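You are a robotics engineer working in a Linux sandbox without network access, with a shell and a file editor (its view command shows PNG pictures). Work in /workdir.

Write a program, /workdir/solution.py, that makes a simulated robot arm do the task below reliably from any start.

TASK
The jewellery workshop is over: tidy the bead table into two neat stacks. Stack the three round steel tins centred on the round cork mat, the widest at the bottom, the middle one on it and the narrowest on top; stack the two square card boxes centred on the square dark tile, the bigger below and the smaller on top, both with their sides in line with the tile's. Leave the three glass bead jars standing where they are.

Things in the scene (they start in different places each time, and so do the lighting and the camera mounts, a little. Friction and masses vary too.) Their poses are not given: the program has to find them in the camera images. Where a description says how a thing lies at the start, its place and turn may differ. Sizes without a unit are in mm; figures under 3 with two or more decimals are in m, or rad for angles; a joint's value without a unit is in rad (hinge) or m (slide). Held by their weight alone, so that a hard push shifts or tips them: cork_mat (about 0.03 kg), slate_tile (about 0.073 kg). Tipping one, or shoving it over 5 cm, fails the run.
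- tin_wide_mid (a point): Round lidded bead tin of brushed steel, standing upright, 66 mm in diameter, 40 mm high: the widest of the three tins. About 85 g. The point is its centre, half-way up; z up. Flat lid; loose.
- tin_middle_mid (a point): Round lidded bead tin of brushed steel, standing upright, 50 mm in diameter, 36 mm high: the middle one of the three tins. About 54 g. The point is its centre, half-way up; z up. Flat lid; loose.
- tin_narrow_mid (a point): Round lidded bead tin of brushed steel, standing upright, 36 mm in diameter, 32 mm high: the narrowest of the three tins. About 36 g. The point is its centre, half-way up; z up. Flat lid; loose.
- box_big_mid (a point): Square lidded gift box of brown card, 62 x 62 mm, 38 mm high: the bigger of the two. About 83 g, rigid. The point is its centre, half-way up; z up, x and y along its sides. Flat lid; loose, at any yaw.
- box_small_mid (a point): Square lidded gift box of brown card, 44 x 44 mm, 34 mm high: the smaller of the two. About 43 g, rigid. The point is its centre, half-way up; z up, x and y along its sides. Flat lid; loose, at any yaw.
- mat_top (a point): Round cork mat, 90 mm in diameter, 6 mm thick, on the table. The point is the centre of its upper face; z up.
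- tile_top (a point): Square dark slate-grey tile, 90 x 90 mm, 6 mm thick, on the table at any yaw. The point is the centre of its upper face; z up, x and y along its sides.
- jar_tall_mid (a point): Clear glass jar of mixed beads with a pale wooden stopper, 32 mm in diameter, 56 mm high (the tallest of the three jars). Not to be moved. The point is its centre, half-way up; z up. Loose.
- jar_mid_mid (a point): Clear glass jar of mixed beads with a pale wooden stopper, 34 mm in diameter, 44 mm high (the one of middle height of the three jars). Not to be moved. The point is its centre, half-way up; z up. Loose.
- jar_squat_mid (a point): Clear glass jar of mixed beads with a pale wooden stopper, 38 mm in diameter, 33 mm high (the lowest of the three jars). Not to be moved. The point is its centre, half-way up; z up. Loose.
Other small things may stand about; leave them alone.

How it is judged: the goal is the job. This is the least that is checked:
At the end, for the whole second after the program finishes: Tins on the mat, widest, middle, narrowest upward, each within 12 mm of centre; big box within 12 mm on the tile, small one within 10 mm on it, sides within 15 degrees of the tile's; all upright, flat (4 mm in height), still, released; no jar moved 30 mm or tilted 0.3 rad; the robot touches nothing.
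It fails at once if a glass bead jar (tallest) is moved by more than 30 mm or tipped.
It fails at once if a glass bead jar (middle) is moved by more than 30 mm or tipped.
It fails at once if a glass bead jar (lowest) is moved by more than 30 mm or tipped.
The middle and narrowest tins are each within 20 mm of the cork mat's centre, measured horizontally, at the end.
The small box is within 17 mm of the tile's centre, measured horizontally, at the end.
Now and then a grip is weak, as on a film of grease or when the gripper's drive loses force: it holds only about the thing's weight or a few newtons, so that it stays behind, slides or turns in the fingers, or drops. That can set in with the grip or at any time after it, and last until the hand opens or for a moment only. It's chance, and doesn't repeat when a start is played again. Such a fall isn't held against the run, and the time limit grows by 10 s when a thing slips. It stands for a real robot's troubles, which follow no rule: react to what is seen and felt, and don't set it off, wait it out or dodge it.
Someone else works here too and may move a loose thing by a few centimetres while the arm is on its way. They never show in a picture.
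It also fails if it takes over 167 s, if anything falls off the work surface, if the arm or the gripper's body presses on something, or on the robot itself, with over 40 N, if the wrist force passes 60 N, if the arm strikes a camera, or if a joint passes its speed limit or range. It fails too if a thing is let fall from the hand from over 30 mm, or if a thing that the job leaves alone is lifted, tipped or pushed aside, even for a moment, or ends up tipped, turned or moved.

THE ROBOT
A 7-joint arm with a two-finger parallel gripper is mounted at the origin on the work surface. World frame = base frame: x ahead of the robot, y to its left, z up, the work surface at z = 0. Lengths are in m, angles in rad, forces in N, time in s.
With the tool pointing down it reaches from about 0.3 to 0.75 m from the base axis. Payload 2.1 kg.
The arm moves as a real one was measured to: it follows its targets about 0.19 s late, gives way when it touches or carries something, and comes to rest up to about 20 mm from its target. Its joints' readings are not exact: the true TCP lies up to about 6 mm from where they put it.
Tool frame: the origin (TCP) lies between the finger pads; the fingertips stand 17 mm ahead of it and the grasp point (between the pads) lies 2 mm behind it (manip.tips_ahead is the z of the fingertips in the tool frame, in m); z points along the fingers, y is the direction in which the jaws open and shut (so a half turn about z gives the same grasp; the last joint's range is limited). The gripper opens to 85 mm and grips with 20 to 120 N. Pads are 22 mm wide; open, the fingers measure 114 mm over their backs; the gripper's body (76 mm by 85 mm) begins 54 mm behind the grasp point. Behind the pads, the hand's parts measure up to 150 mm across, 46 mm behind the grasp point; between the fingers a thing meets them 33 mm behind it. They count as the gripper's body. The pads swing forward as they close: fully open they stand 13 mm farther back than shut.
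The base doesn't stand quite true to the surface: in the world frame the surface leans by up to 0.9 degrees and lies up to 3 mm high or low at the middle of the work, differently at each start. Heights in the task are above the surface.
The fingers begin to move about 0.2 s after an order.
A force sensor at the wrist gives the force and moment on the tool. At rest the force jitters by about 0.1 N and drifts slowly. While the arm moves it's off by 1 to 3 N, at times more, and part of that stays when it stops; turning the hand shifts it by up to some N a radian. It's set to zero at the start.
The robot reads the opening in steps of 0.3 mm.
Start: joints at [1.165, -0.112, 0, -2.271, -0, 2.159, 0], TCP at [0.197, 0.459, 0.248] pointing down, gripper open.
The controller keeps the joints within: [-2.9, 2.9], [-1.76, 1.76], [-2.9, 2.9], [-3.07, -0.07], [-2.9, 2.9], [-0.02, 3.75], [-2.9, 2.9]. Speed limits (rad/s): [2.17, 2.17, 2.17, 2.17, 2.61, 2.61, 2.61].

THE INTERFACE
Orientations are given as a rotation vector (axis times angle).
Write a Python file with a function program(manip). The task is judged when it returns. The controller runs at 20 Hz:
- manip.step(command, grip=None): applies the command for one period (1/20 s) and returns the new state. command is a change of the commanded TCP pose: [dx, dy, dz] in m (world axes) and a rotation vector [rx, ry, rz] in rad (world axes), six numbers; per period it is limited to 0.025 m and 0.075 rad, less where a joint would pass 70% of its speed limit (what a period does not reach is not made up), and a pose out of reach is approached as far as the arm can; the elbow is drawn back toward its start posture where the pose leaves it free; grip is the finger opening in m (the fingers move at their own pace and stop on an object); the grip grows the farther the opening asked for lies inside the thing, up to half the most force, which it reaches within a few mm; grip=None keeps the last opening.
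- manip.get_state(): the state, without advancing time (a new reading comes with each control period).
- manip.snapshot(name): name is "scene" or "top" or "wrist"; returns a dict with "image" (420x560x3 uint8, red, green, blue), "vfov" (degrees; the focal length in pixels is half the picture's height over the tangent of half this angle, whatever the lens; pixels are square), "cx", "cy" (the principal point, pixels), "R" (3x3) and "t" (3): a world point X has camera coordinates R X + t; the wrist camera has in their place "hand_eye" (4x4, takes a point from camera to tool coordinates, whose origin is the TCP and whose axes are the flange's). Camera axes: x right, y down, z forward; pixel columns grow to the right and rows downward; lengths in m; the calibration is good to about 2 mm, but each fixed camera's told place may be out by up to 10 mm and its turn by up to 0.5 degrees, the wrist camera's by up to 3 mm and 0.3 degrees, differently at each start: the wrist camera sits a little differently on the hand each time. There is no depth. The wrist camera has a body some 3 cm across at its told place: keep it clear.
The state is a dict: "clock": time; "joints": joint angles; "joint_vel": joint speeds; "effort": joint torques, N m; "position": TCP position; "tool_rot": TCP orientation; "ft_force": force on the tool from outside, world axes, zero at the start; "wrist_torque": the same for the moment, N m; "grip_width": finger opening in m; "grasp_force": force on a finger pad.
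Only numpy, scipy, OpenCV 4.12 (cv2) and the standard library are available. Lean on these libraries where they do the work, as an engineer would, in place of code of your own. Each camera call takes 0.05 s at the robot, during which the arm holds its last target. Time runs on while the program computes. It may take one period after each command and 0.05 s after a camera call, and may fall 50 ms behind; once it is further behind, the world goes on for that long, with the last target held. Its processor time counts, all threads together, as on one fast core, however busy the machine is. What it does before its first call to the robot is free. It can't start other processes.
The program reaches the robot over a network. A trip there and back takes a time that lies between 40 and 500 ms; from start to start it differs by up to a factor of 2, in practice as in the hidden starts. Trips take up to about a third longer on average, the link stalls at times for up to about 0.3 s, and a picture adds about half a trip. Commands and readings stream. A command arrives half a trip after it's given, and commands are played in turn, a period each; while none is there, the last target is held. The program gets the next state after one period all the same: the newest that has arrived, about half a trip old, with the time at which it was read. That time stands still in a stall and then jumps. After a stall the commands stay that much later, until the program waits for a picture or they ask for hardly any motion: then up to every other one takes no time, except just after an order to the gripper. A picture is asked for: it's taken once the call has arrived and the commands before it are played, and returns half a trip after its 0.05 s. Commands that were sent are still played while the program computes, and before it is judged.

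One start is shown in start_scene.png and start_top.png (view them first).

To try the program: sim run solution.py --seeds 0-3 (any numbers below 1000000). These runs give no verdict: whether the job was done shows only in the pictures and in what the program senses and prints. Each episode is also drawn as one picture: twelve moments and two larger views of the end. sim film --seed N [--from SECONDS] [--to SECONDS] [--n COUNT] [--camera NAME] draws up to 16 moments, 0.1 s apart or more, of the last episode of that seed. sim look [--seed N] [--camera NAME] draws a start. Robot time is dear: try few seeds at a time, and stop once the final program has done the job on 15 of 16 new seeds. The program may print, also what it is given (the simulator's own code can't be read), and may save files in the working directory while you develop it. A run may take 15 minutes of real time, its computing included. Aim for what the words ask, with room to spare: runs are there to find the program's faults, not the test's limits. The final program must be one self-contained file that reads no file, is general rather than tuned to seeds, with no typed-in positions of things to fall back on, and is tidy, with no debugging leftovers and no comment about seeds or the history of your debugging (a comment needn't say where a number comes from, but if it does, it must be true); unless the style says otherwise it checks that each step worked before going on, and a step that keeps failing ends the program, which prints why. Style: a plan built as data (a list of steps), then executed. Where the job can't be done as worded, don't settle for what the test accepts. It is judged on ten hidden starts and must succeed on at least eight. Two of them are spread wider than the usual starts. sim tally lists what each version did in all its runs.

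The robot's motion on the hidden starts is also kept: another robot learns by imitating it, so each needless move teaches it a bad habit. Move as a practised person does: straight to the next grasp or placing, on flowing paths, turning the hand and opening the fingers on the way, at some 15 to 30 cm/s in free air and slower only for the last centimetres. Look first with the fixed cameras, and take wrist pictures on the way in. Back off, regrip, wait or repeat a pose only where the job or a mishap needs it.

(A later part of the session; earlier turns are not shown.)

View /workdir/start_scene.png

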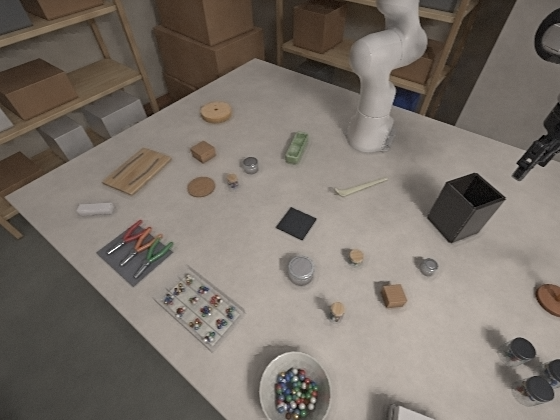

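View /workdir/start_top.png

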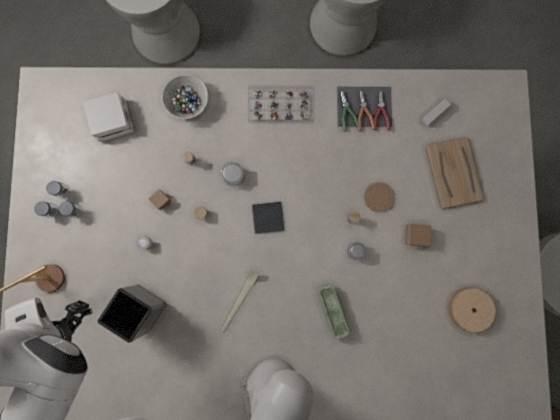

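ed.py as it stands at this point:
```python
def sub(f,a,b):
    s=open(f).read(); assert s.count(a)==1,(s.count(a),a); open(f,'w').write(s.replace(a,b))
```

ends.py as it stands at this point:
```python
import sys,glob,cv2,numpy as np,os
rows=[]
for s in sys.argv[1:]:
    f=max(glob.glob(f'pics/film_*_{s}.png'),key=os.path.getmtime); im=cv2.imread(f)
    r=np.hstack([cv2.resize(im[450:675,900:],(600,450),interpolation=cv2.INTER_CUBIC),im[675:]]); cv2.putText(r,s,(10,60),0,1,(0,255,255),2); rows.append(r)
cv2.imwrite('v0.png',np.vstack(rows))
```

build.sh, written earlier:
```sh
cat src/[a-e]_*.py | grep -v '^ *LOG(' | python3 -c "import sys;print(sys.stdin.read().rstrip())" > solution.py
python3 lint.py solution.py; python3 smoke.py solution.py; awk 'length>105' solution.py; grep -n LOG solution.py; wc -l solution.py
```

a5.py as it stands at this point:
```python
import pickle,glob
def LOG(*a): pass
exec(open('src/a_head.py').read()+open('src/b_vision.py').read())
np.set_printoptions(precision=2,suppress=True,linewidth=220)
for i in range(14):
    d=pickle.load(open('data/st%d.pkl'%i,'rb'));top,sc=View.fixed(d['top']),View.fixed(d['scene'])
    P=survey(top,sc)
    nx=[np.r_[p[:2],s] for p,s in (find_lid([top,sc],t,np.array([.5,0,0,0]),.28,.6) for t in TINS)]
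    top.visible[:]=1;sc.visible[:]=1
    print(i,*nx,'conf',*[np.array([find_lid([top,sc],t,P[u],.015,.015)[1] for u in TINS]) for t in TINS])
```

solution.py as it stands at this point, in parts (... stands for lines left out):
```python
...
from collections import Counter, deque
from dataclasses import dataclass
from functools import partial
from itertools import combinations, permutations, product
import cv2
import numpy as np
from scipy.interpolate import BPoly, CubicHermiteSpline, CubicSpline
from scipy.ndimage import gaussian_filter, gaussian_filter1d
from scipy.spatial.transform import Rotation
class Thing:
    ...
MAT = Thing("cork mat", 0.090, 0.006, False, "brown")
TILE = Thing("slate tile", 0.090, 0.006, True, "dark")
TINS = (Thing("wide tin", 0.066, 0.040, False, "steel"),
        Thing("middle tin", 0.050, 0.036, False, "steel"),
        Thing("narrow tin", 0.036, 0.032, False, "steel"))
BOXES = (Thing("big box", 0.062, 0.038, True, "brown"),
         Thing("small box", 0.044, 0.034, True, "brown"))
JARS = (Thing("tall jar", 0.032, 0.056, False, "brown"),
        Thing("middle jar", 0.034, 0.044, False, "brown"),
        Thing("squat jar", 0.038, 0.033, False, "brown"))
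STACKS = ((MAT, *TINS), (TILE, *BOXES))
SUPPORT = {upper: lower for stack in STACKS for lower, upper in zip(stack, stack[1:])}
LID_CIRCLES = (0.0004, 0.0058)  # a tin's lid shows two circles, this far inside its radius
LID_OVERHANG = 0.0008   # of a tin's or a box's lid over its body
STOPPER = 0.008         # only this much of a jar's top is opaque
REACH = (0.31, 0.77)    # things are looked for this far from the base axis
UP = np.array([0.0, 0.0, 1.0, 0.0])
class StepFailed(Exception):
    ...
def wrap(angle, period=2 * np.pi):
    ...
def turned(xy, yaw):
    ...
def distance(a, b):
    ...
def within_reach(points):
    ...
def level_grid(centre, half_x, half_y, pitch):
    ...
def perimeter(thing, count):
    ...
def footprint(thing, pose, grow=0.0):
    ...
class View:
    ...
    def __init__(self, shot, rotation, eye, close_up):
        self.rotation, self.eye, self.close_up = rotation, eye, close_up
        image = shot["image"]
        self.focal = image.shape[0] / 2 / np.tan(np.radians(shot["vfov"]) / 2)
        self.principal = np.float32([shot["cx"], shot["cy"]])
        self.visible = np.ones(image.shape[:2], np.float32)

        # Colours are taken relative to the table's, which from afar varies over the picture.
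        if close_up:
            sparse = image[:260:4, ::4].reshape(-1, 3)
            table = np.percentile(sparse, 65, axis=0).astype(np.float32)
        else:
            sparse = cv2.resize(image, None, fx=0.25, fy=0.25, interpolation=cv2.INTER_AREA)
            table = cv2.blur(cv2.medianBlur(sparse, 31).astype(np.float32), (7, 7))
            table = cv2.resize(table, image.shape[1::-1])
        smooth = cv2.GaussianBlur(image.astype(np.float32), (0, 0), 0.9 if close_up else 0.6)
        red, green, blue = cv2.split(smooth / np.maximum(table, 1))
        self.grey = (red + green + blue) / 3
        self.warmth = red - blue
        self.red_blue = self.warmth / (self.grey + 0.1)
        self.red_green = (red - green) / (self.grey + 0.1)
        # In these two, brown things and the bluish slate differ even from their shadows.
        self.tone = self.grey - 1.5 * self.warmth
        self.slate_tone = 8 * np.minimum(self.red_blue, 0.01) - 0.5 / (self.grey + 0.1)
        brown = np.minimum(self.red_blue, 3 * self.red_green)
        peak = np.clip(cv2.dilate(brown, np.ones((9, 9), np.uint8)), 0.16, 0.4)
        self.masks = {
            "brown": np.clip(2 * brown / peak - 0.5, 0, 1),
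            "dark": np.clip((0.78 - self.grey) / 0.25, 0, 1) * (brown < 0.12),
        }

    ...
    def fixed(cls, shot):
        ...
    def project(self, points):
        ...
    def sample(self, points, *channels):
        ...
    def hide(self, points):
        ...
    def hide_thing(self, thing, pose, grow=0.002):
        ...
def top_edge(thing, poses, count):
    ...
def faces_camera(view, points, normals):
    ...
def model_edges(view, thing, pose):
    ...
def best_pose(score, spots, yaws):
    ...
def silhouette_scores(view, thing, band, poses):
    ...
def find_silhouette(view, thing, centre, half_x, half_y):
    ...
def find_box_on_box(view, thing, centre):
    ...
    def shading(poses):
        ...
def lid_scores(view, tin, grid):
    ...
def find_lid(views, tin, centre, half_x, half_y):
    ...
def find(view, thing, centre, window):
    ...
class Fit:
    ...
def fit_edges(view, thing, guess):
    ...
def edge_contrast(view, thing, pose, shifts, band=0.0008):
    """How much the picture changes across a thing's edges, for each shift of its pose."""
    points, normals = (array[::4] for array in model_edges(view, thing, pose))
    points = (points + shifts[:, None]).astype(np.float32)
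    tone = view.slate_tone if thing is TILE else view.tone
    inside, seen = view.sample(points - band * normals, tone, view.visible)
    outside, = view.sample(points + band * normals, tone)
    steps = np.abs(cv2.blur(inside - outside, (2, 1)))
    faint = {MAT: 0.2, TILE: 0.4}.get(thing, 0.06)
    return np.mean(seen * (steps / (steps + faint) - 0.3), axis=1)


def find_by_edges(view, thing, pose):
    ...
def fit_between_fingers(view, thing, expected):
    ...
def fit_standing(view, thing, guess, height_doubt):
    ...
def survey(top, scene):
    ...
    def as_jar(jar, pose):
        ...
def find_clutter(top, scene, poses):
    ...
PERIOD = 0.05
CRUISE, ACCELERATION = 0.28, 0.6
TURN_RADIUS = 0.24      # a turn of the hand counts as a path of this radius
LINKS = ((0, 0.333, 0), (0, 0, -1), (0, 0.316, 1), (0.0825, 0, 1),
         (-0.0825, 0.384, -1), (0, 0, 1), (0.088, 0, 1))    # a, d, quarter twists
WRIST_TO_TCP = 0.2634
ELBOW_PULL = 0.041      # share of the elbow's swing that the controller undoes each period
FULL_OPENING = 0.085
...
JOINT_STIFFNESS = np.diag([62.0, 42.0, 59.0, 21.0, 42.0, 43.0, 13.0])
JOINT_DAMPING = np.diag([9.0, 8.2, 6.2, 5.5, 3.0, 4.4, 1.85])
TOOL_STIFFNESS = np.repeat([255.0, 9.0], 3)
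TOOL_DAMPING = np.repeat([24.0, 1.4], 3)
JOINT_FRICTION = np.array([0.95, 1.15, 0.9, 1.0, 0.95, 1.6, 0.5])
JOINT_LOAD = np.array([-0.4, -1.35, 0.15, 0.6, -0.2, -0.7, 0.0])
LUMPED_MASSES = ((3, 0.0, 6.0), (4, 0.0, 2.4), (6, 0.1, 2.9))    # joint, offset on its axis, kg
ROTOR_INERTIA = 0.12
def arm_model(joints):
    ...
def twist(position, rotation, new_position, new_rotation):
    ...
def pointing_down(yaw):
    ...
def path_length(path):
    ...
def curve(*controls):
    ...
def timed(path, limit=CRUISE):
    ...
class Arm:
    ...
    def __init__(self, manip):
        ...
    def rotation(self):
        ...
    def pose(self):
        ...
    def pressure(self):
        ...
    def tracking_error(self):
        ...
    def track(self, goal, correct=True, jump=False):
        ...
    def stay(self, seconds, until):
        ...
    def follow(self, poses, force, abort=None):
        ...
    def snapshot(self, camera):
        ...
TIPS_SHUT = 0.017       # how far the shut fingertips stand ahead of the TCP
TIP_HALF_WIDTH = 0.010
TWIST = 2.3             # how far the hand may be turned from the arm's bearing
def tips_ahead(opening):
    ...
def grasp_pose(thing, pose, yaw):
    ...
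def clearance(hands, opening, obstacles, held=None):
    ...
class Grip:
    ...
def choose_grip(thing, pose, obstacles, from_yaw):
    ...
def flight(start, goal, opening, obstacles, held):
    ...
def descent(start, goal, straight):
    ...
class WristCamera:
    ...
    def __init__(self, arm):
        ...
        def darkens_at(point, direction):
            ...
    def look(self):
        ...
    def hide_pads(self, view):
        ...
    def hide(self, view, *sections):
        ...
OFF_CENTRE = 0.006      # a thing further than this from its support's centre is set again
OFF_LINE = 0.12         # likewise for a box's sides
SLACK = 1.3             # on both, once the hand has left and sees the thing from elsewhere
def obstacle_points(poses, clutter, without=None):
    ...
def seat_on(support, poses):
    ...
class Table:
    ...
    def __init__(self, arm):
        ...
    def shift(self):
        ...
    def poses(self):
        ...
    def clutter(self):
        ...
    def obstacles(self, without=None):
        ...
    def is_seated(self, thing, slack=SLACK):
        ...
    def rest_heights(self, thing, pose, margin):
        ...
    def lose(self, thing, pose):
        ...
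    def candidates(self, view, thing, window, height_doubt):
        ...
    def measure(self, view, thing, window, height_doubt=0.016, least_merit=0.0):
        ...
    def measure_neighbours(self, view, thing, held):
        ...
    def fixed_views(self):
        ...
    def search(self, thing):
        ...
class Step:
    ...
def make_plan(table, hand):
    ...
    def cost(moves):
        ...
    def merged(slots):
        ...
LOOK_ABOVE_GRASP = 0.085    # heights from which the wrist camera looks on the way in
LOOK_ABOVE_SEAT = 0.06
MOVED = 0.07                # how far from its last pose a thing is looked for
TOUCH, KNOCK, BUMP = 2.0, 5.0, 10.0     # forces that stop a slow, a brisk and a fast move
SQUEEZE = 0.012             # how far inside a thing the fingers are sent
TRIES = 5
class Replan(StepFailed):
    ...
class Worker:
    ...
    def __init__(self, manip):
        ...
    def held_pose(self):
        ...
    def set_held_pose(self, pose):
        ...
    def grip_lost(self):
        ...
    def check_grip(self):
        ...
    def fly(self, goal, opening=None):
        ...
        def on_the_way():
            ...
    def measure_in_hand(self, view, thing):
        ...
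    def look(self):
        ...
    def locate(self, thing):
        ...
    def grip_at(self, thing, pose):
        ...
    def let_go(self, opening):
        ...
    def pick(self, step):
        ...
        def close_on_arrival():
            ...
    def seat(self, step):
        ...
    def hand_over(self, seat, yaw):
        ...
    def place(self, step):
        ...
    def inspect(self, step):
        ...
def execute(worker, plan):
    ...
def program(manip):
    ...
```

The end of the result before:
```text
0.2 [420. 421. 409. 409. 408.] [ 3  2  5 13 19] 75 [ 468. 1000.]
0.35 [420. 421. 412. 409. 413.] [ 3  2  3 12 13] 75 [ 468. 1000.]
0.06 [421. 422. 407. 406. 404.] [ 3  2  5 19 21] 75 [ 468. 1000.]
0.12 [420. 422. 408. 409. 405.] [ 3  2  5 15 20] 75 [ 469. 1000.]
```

```bash
cd /workdir; python3 - <<'P'
from ed import sub
sub('src/b_vision.py','{MAT: 0.2, TILE: 0.4}.get(thing, 0.06)','{"steel": 0.06, "brown": 0.2, "dark": 0.4}[thing.colour]')
sub('src/b_vision.py','''        # In these two, brown things and the bluish slate differ even from their shadows.
        self.tone =''','''        # In these two, the brown cork and the bluish slate differ even from their shadows.
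        self.tone =''')
P
bash build.sh; sim run solution.py --seeds 300-303 | grep -v drawn; python3 ends.py 300 301 302 303
```

View /workdir/v0.png

```text
undefined set() unused {'program'}
Both stacks are built.
1204 solution.py
seed 300: ran (42.24 s, 0.48 s of it while the program computed)
  peaks (forces smoothed over 0.04 s; joint_speed as a share of its limit): {'wrist_N': 10.05, 'joint_speed': 0.5}; upsets: ['tin_wide was moved 15 mm at 3.2 s']
  printed:
    Both stacks are built.
seed 301: ran (47.67 s, 0.65 s of it while the program computed)
  peaks (forces smoothed over 0.04 s; joint_speed as a share of its limit): {'wrist_N': 9.68, 'joint_speed': 0.34}; upsets: ['tin_wide was moved 23 mm at 7.2 s']
  printed:
    Both stacks are built.
seed 302: ran (46.41 s, 0.57 s of it while the program computed)
  peaks (forces smoothed over 0.04 s; joint_speed as a share of its limit): {'wrist_N': 10.05, 'joint_speed': 0.42}; upsets: ['tin_wide was moved 35 mm at 2.8 s']
  printed:
    Both stacks are built.
seed 303: ran (42.85 s, 0.83 s of it while the program computed)
  peaks (forces smoothed over 0.04 s; joint_speed as a share of its limit): {'wrist_N': 10.36, 'joint_speed': 0.39}
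  printed:
    Both stacks are built.
4 run
```

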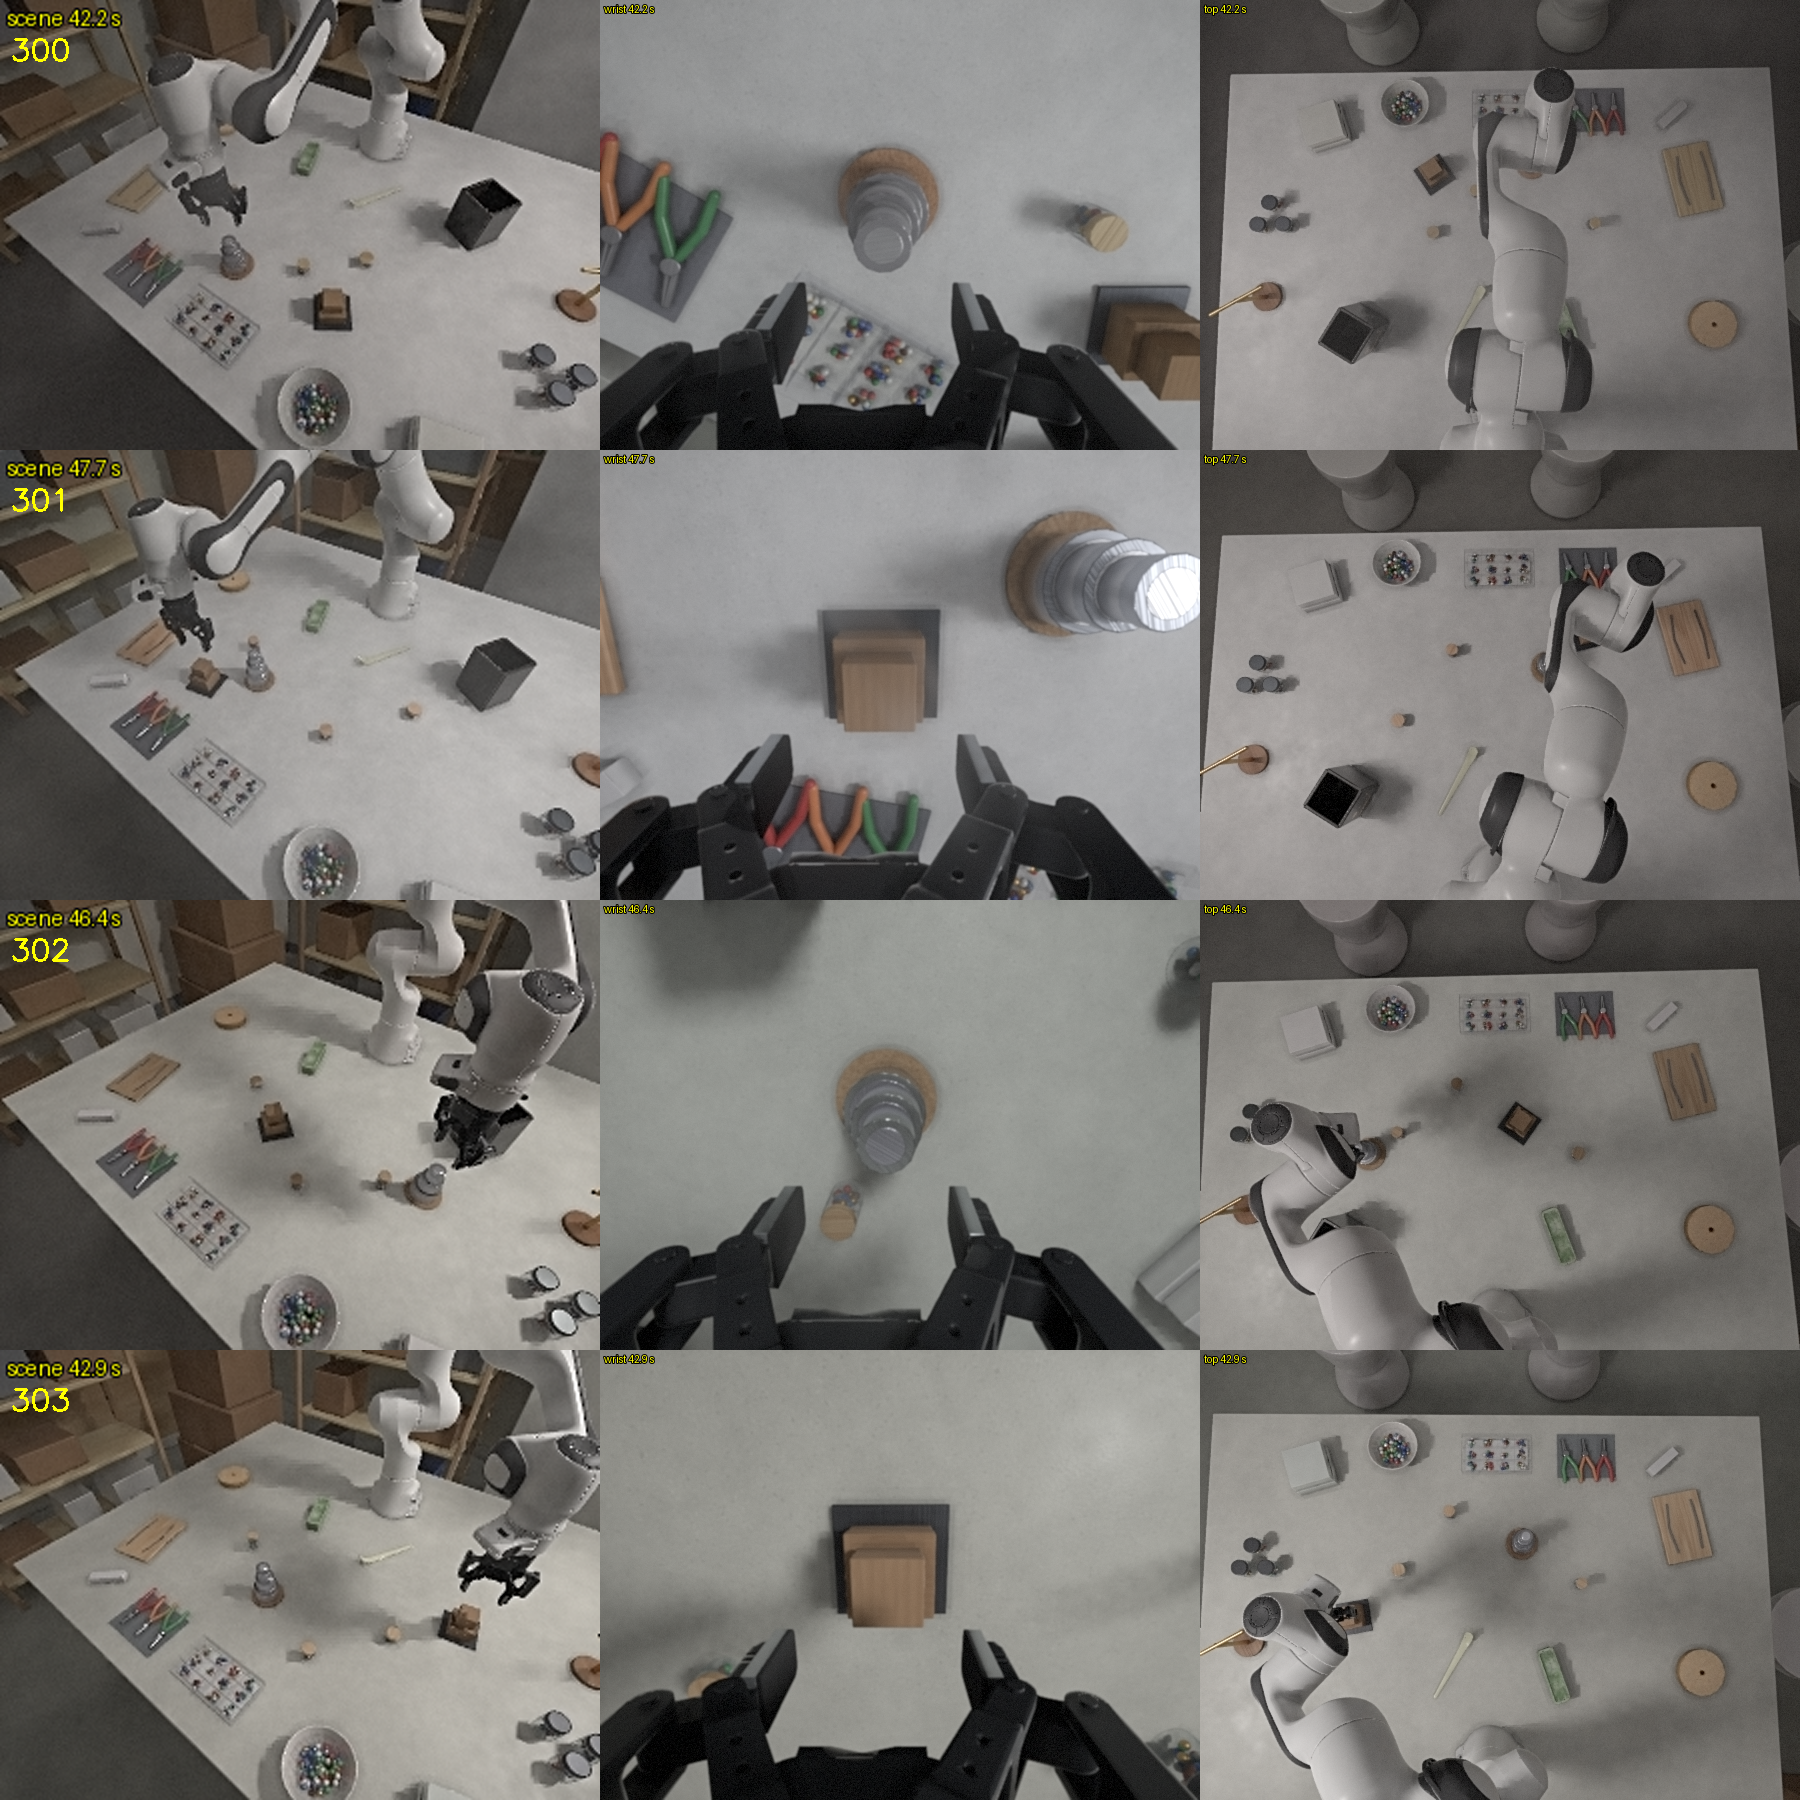

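```bash
cd /workdir; sim run solution.py --seeds 304-307 | grep -v drawn; python3 ends.py 304 305 306 307
```

View /workdir/v0.png

```text
seed 304: ran (42.85 s, 0.84 s of it while the program computed)
  peaks (forces smoothed over 0.04 s; joint_speed as a share of its limit): {'wrist_N': 12.13, 'joint_speed': 0.37}
  printed:
    Both stacks are built.
seed 305: ran (44.35 s, 0.81 s of it while the program computed)
  peaks (forces smoothed over 0.04 s; joint_speed as a share of its limit): {'wrist_N': 11.71, 'joint_speed': 0.54}; upsets: ['tin_wide was moved 32 mm at 3.5 s']
  printed:
    Both stacks are built.
seed 306: ran (45.17 s, 0.75 s of it while the program computed)
  peaks (forces smoothed over 0.04 s; joint_speed as a share of its limit): {'wrist_N': 9.29, 'joint_speed': 0.49}; upsets: ['tin_wide was moved 31 mm at 3.6 s']
  printed:
    Both stacks are built.
seed 307: ran (42.78 s, 0.72 s of it while the program computed)
  peaks (forces smoothed over 0.04 s; joint_speed as a share of its limit): {'wrist_N': 8.88, 'joint_speed': 0.54}
  printed:
    Both stacks are built.
4 run
```

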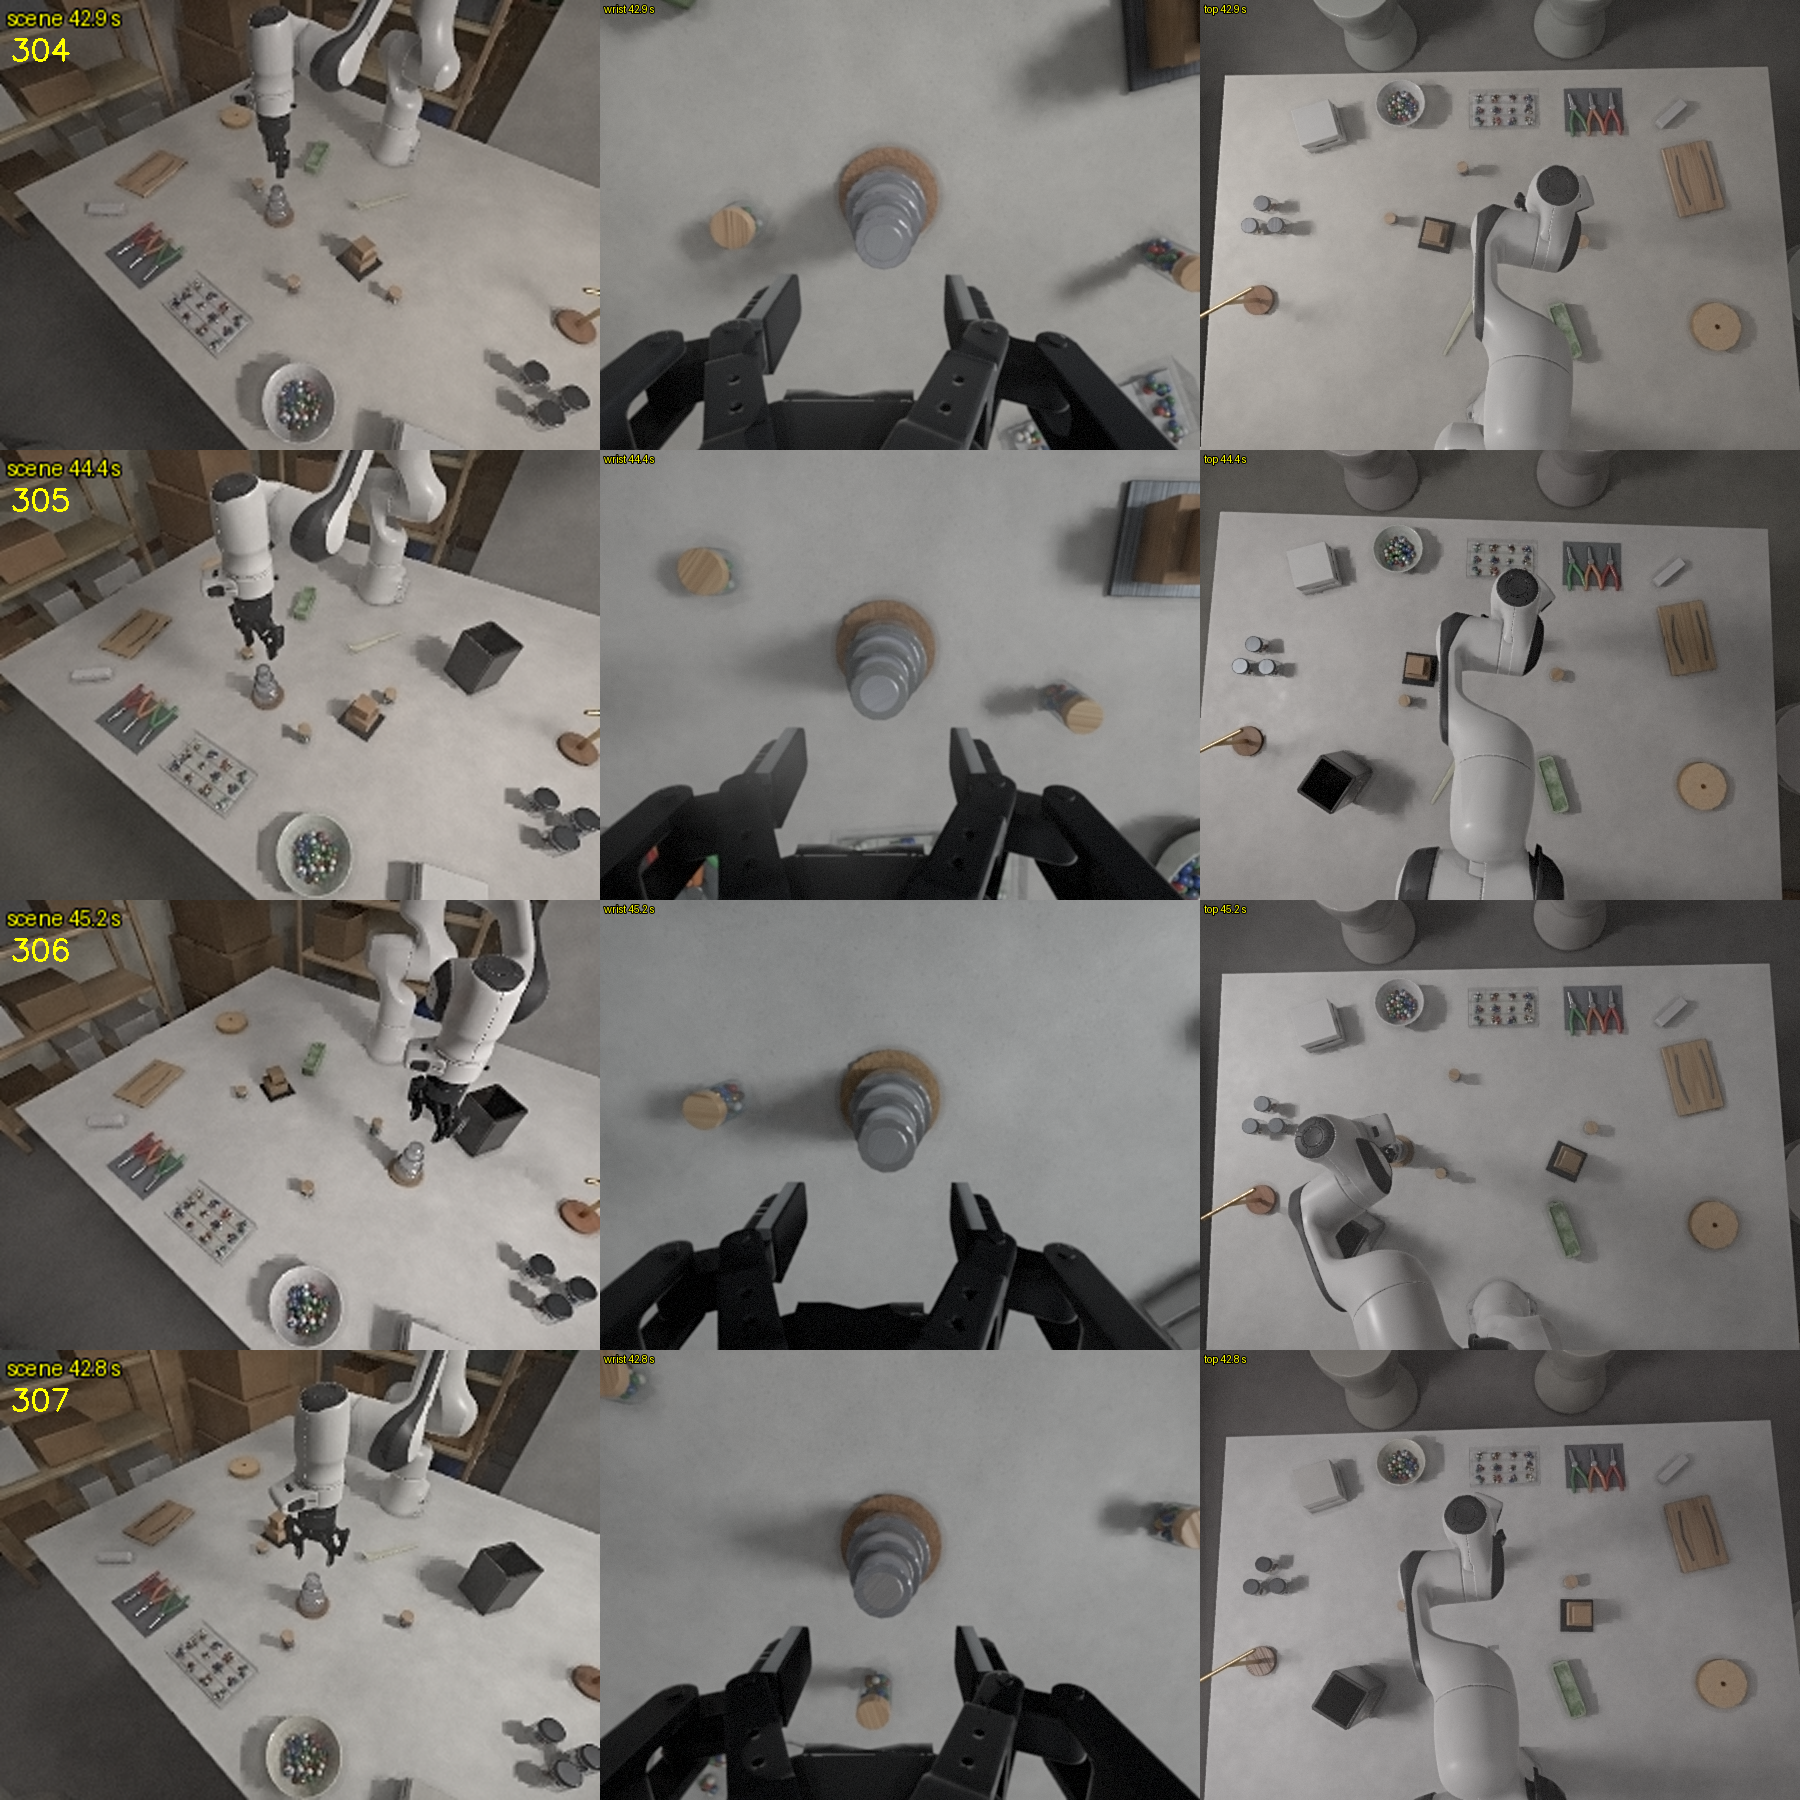

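```bash
cd /workdir; sim run solution.py --seeds 308-311 | grep -v drawn; python3 ends.py 308 309 310 311
```

View /workdir/v0.png

```text
seed 308: ran (52.33 s, 1.27 s of it while the program computed)
  peaks (forces smoothed over 0.04 s; joint_speed as a share of its limit): {'wrist_N': 9.08, 'joint_speed': 0.48}; upsets: ['tin_wide was moved 21 mm at 7.9 s']
  printed:
    Carrying on after a mishap: the wide tin is not standing where it was expected.
    Both stacks are built.
seed 309: ran (45.18 s, 0.66 s of it while the program computed)
  peaks (forces smoothed over 0.04 s; joint_speed as a share of its limit): {'wrist_N': 9.55, 'joint_speed': 0.55}
  printed:
    Both stacks are built.
seed 310: ran (48.04 s, 0.72 s of it while the program computed)
  peaks (forces smoothed over 0.04 s; joint_speed as a share of its limit): {'wrist_N': 9.25, 'joint_speed': 0.42}
  printed:
    Both stacks are built.
seed 311: ran (43.46 s, 0.63 s of it while the program computed)
  peaks (forces smoothed over 0.04 s; joint_speed as a share of its limit): {'wrist_N': 10.84, 'joint_speed': 0.45}
  printed:
    Both stacks are built.
4 run
```

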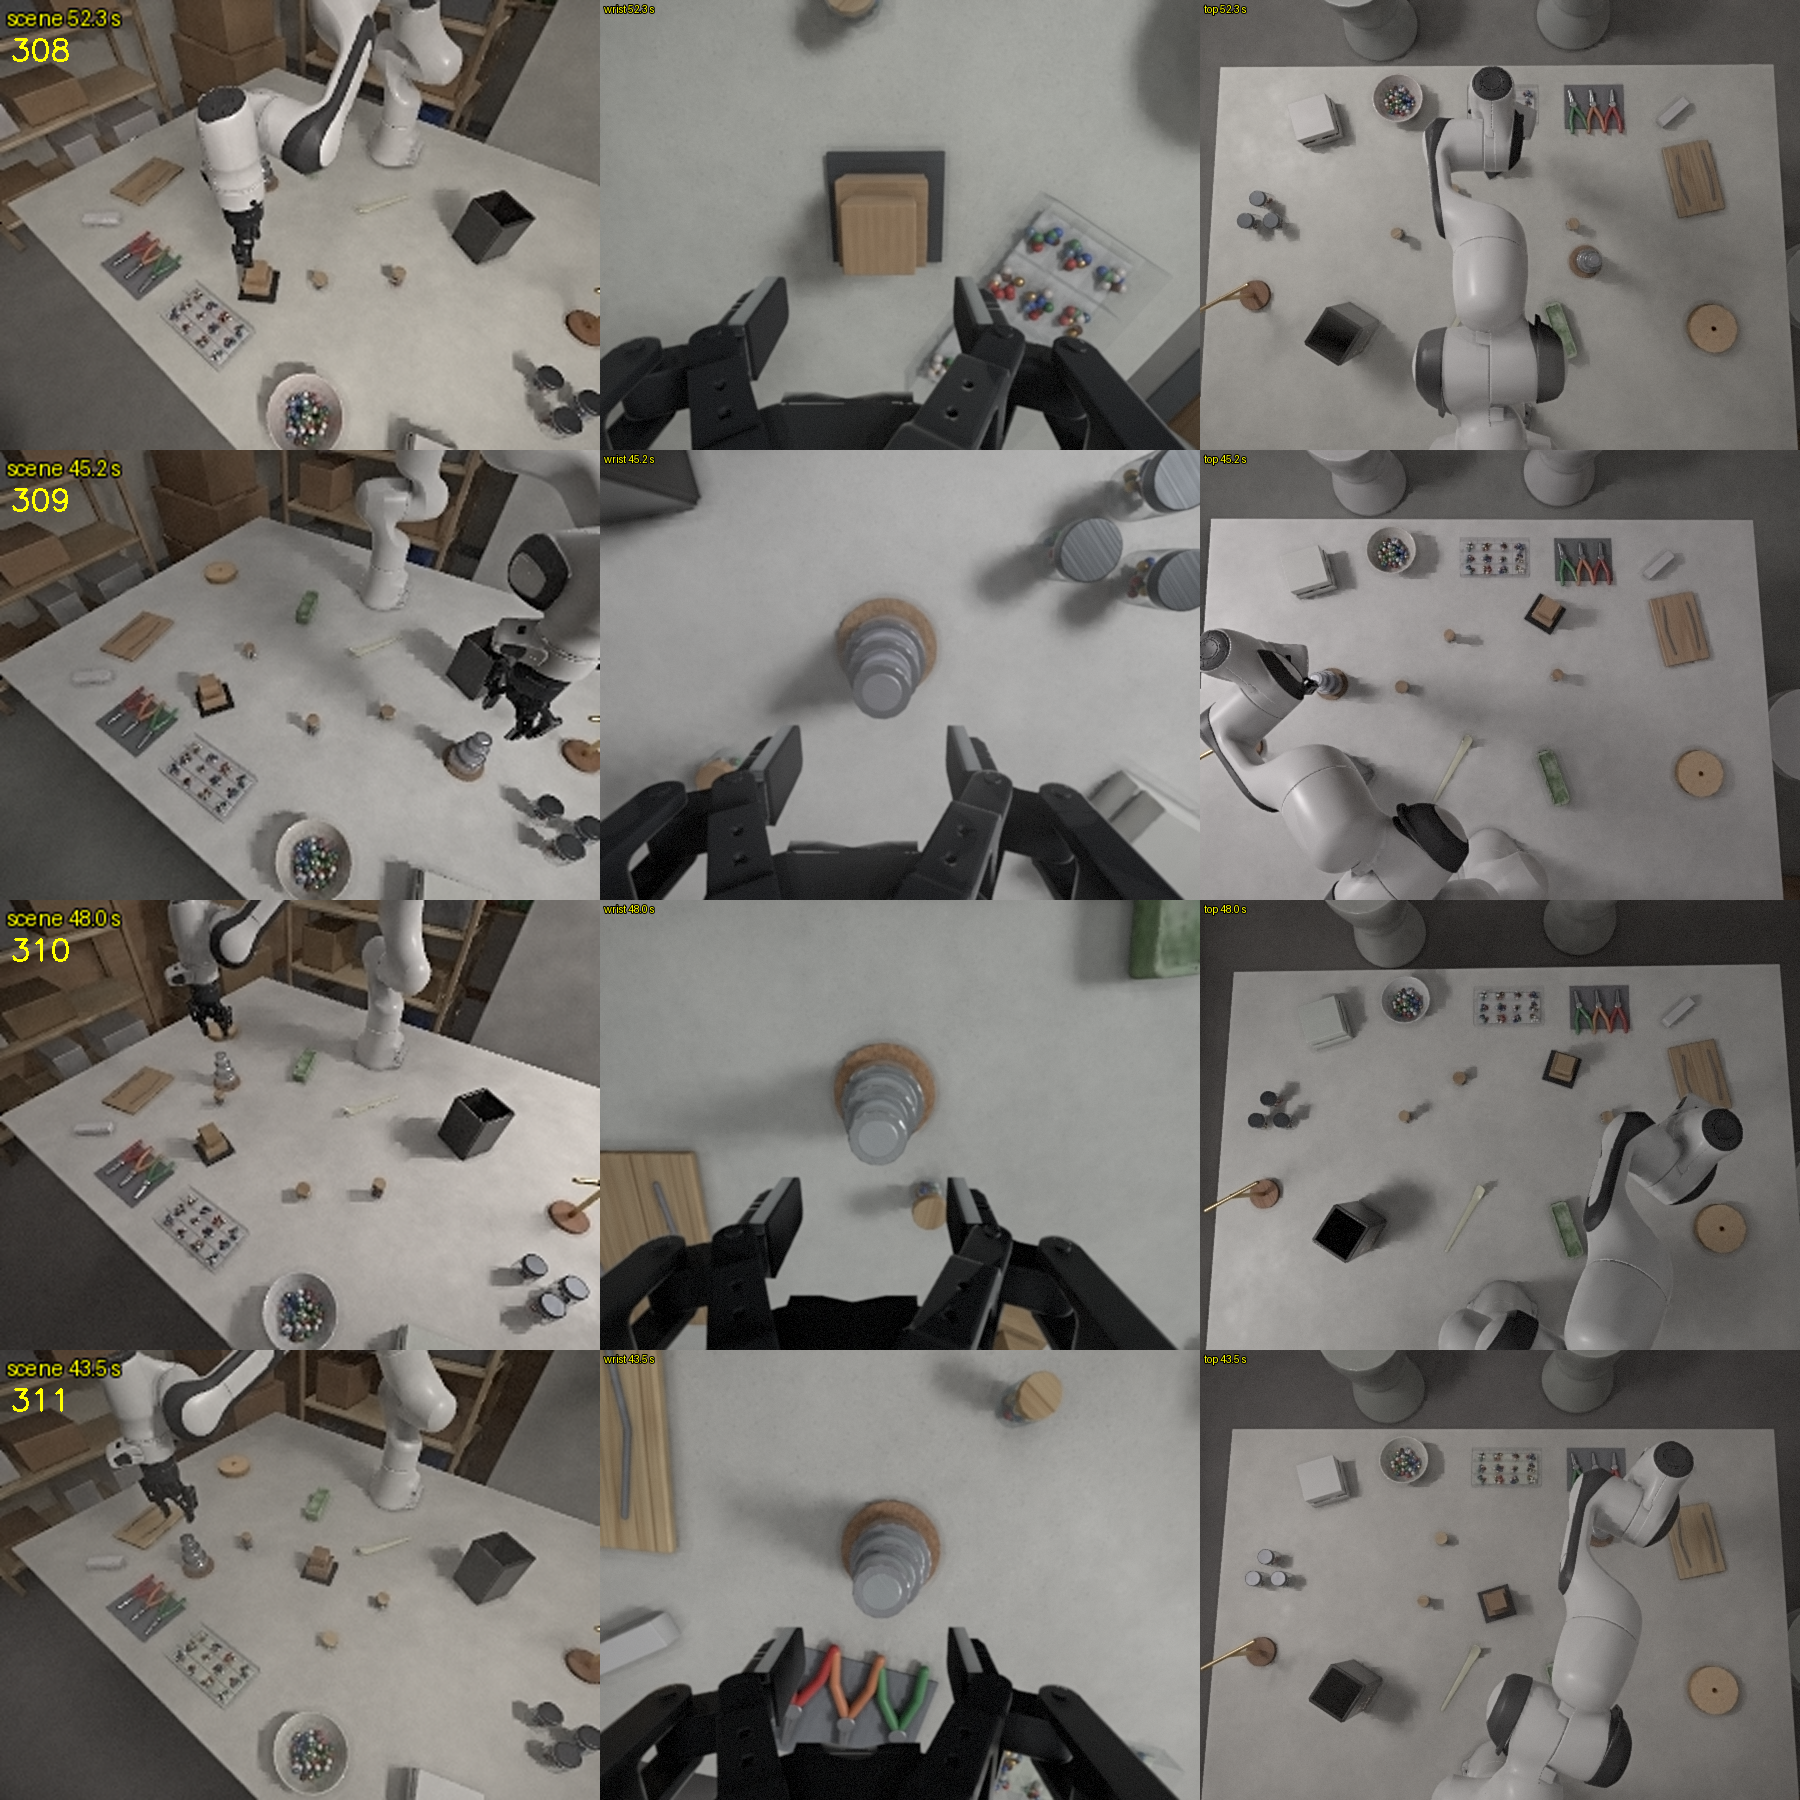

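```bash
cd /workdir; sim film --seed 308 --from 0 --to 30 --n 16 --camera wrist; cp pics/$(ls -t pics|head -1) v1.png
```

View /workdir/v1.png

```text
picture: /workdir/pics/part_1_308.png
```

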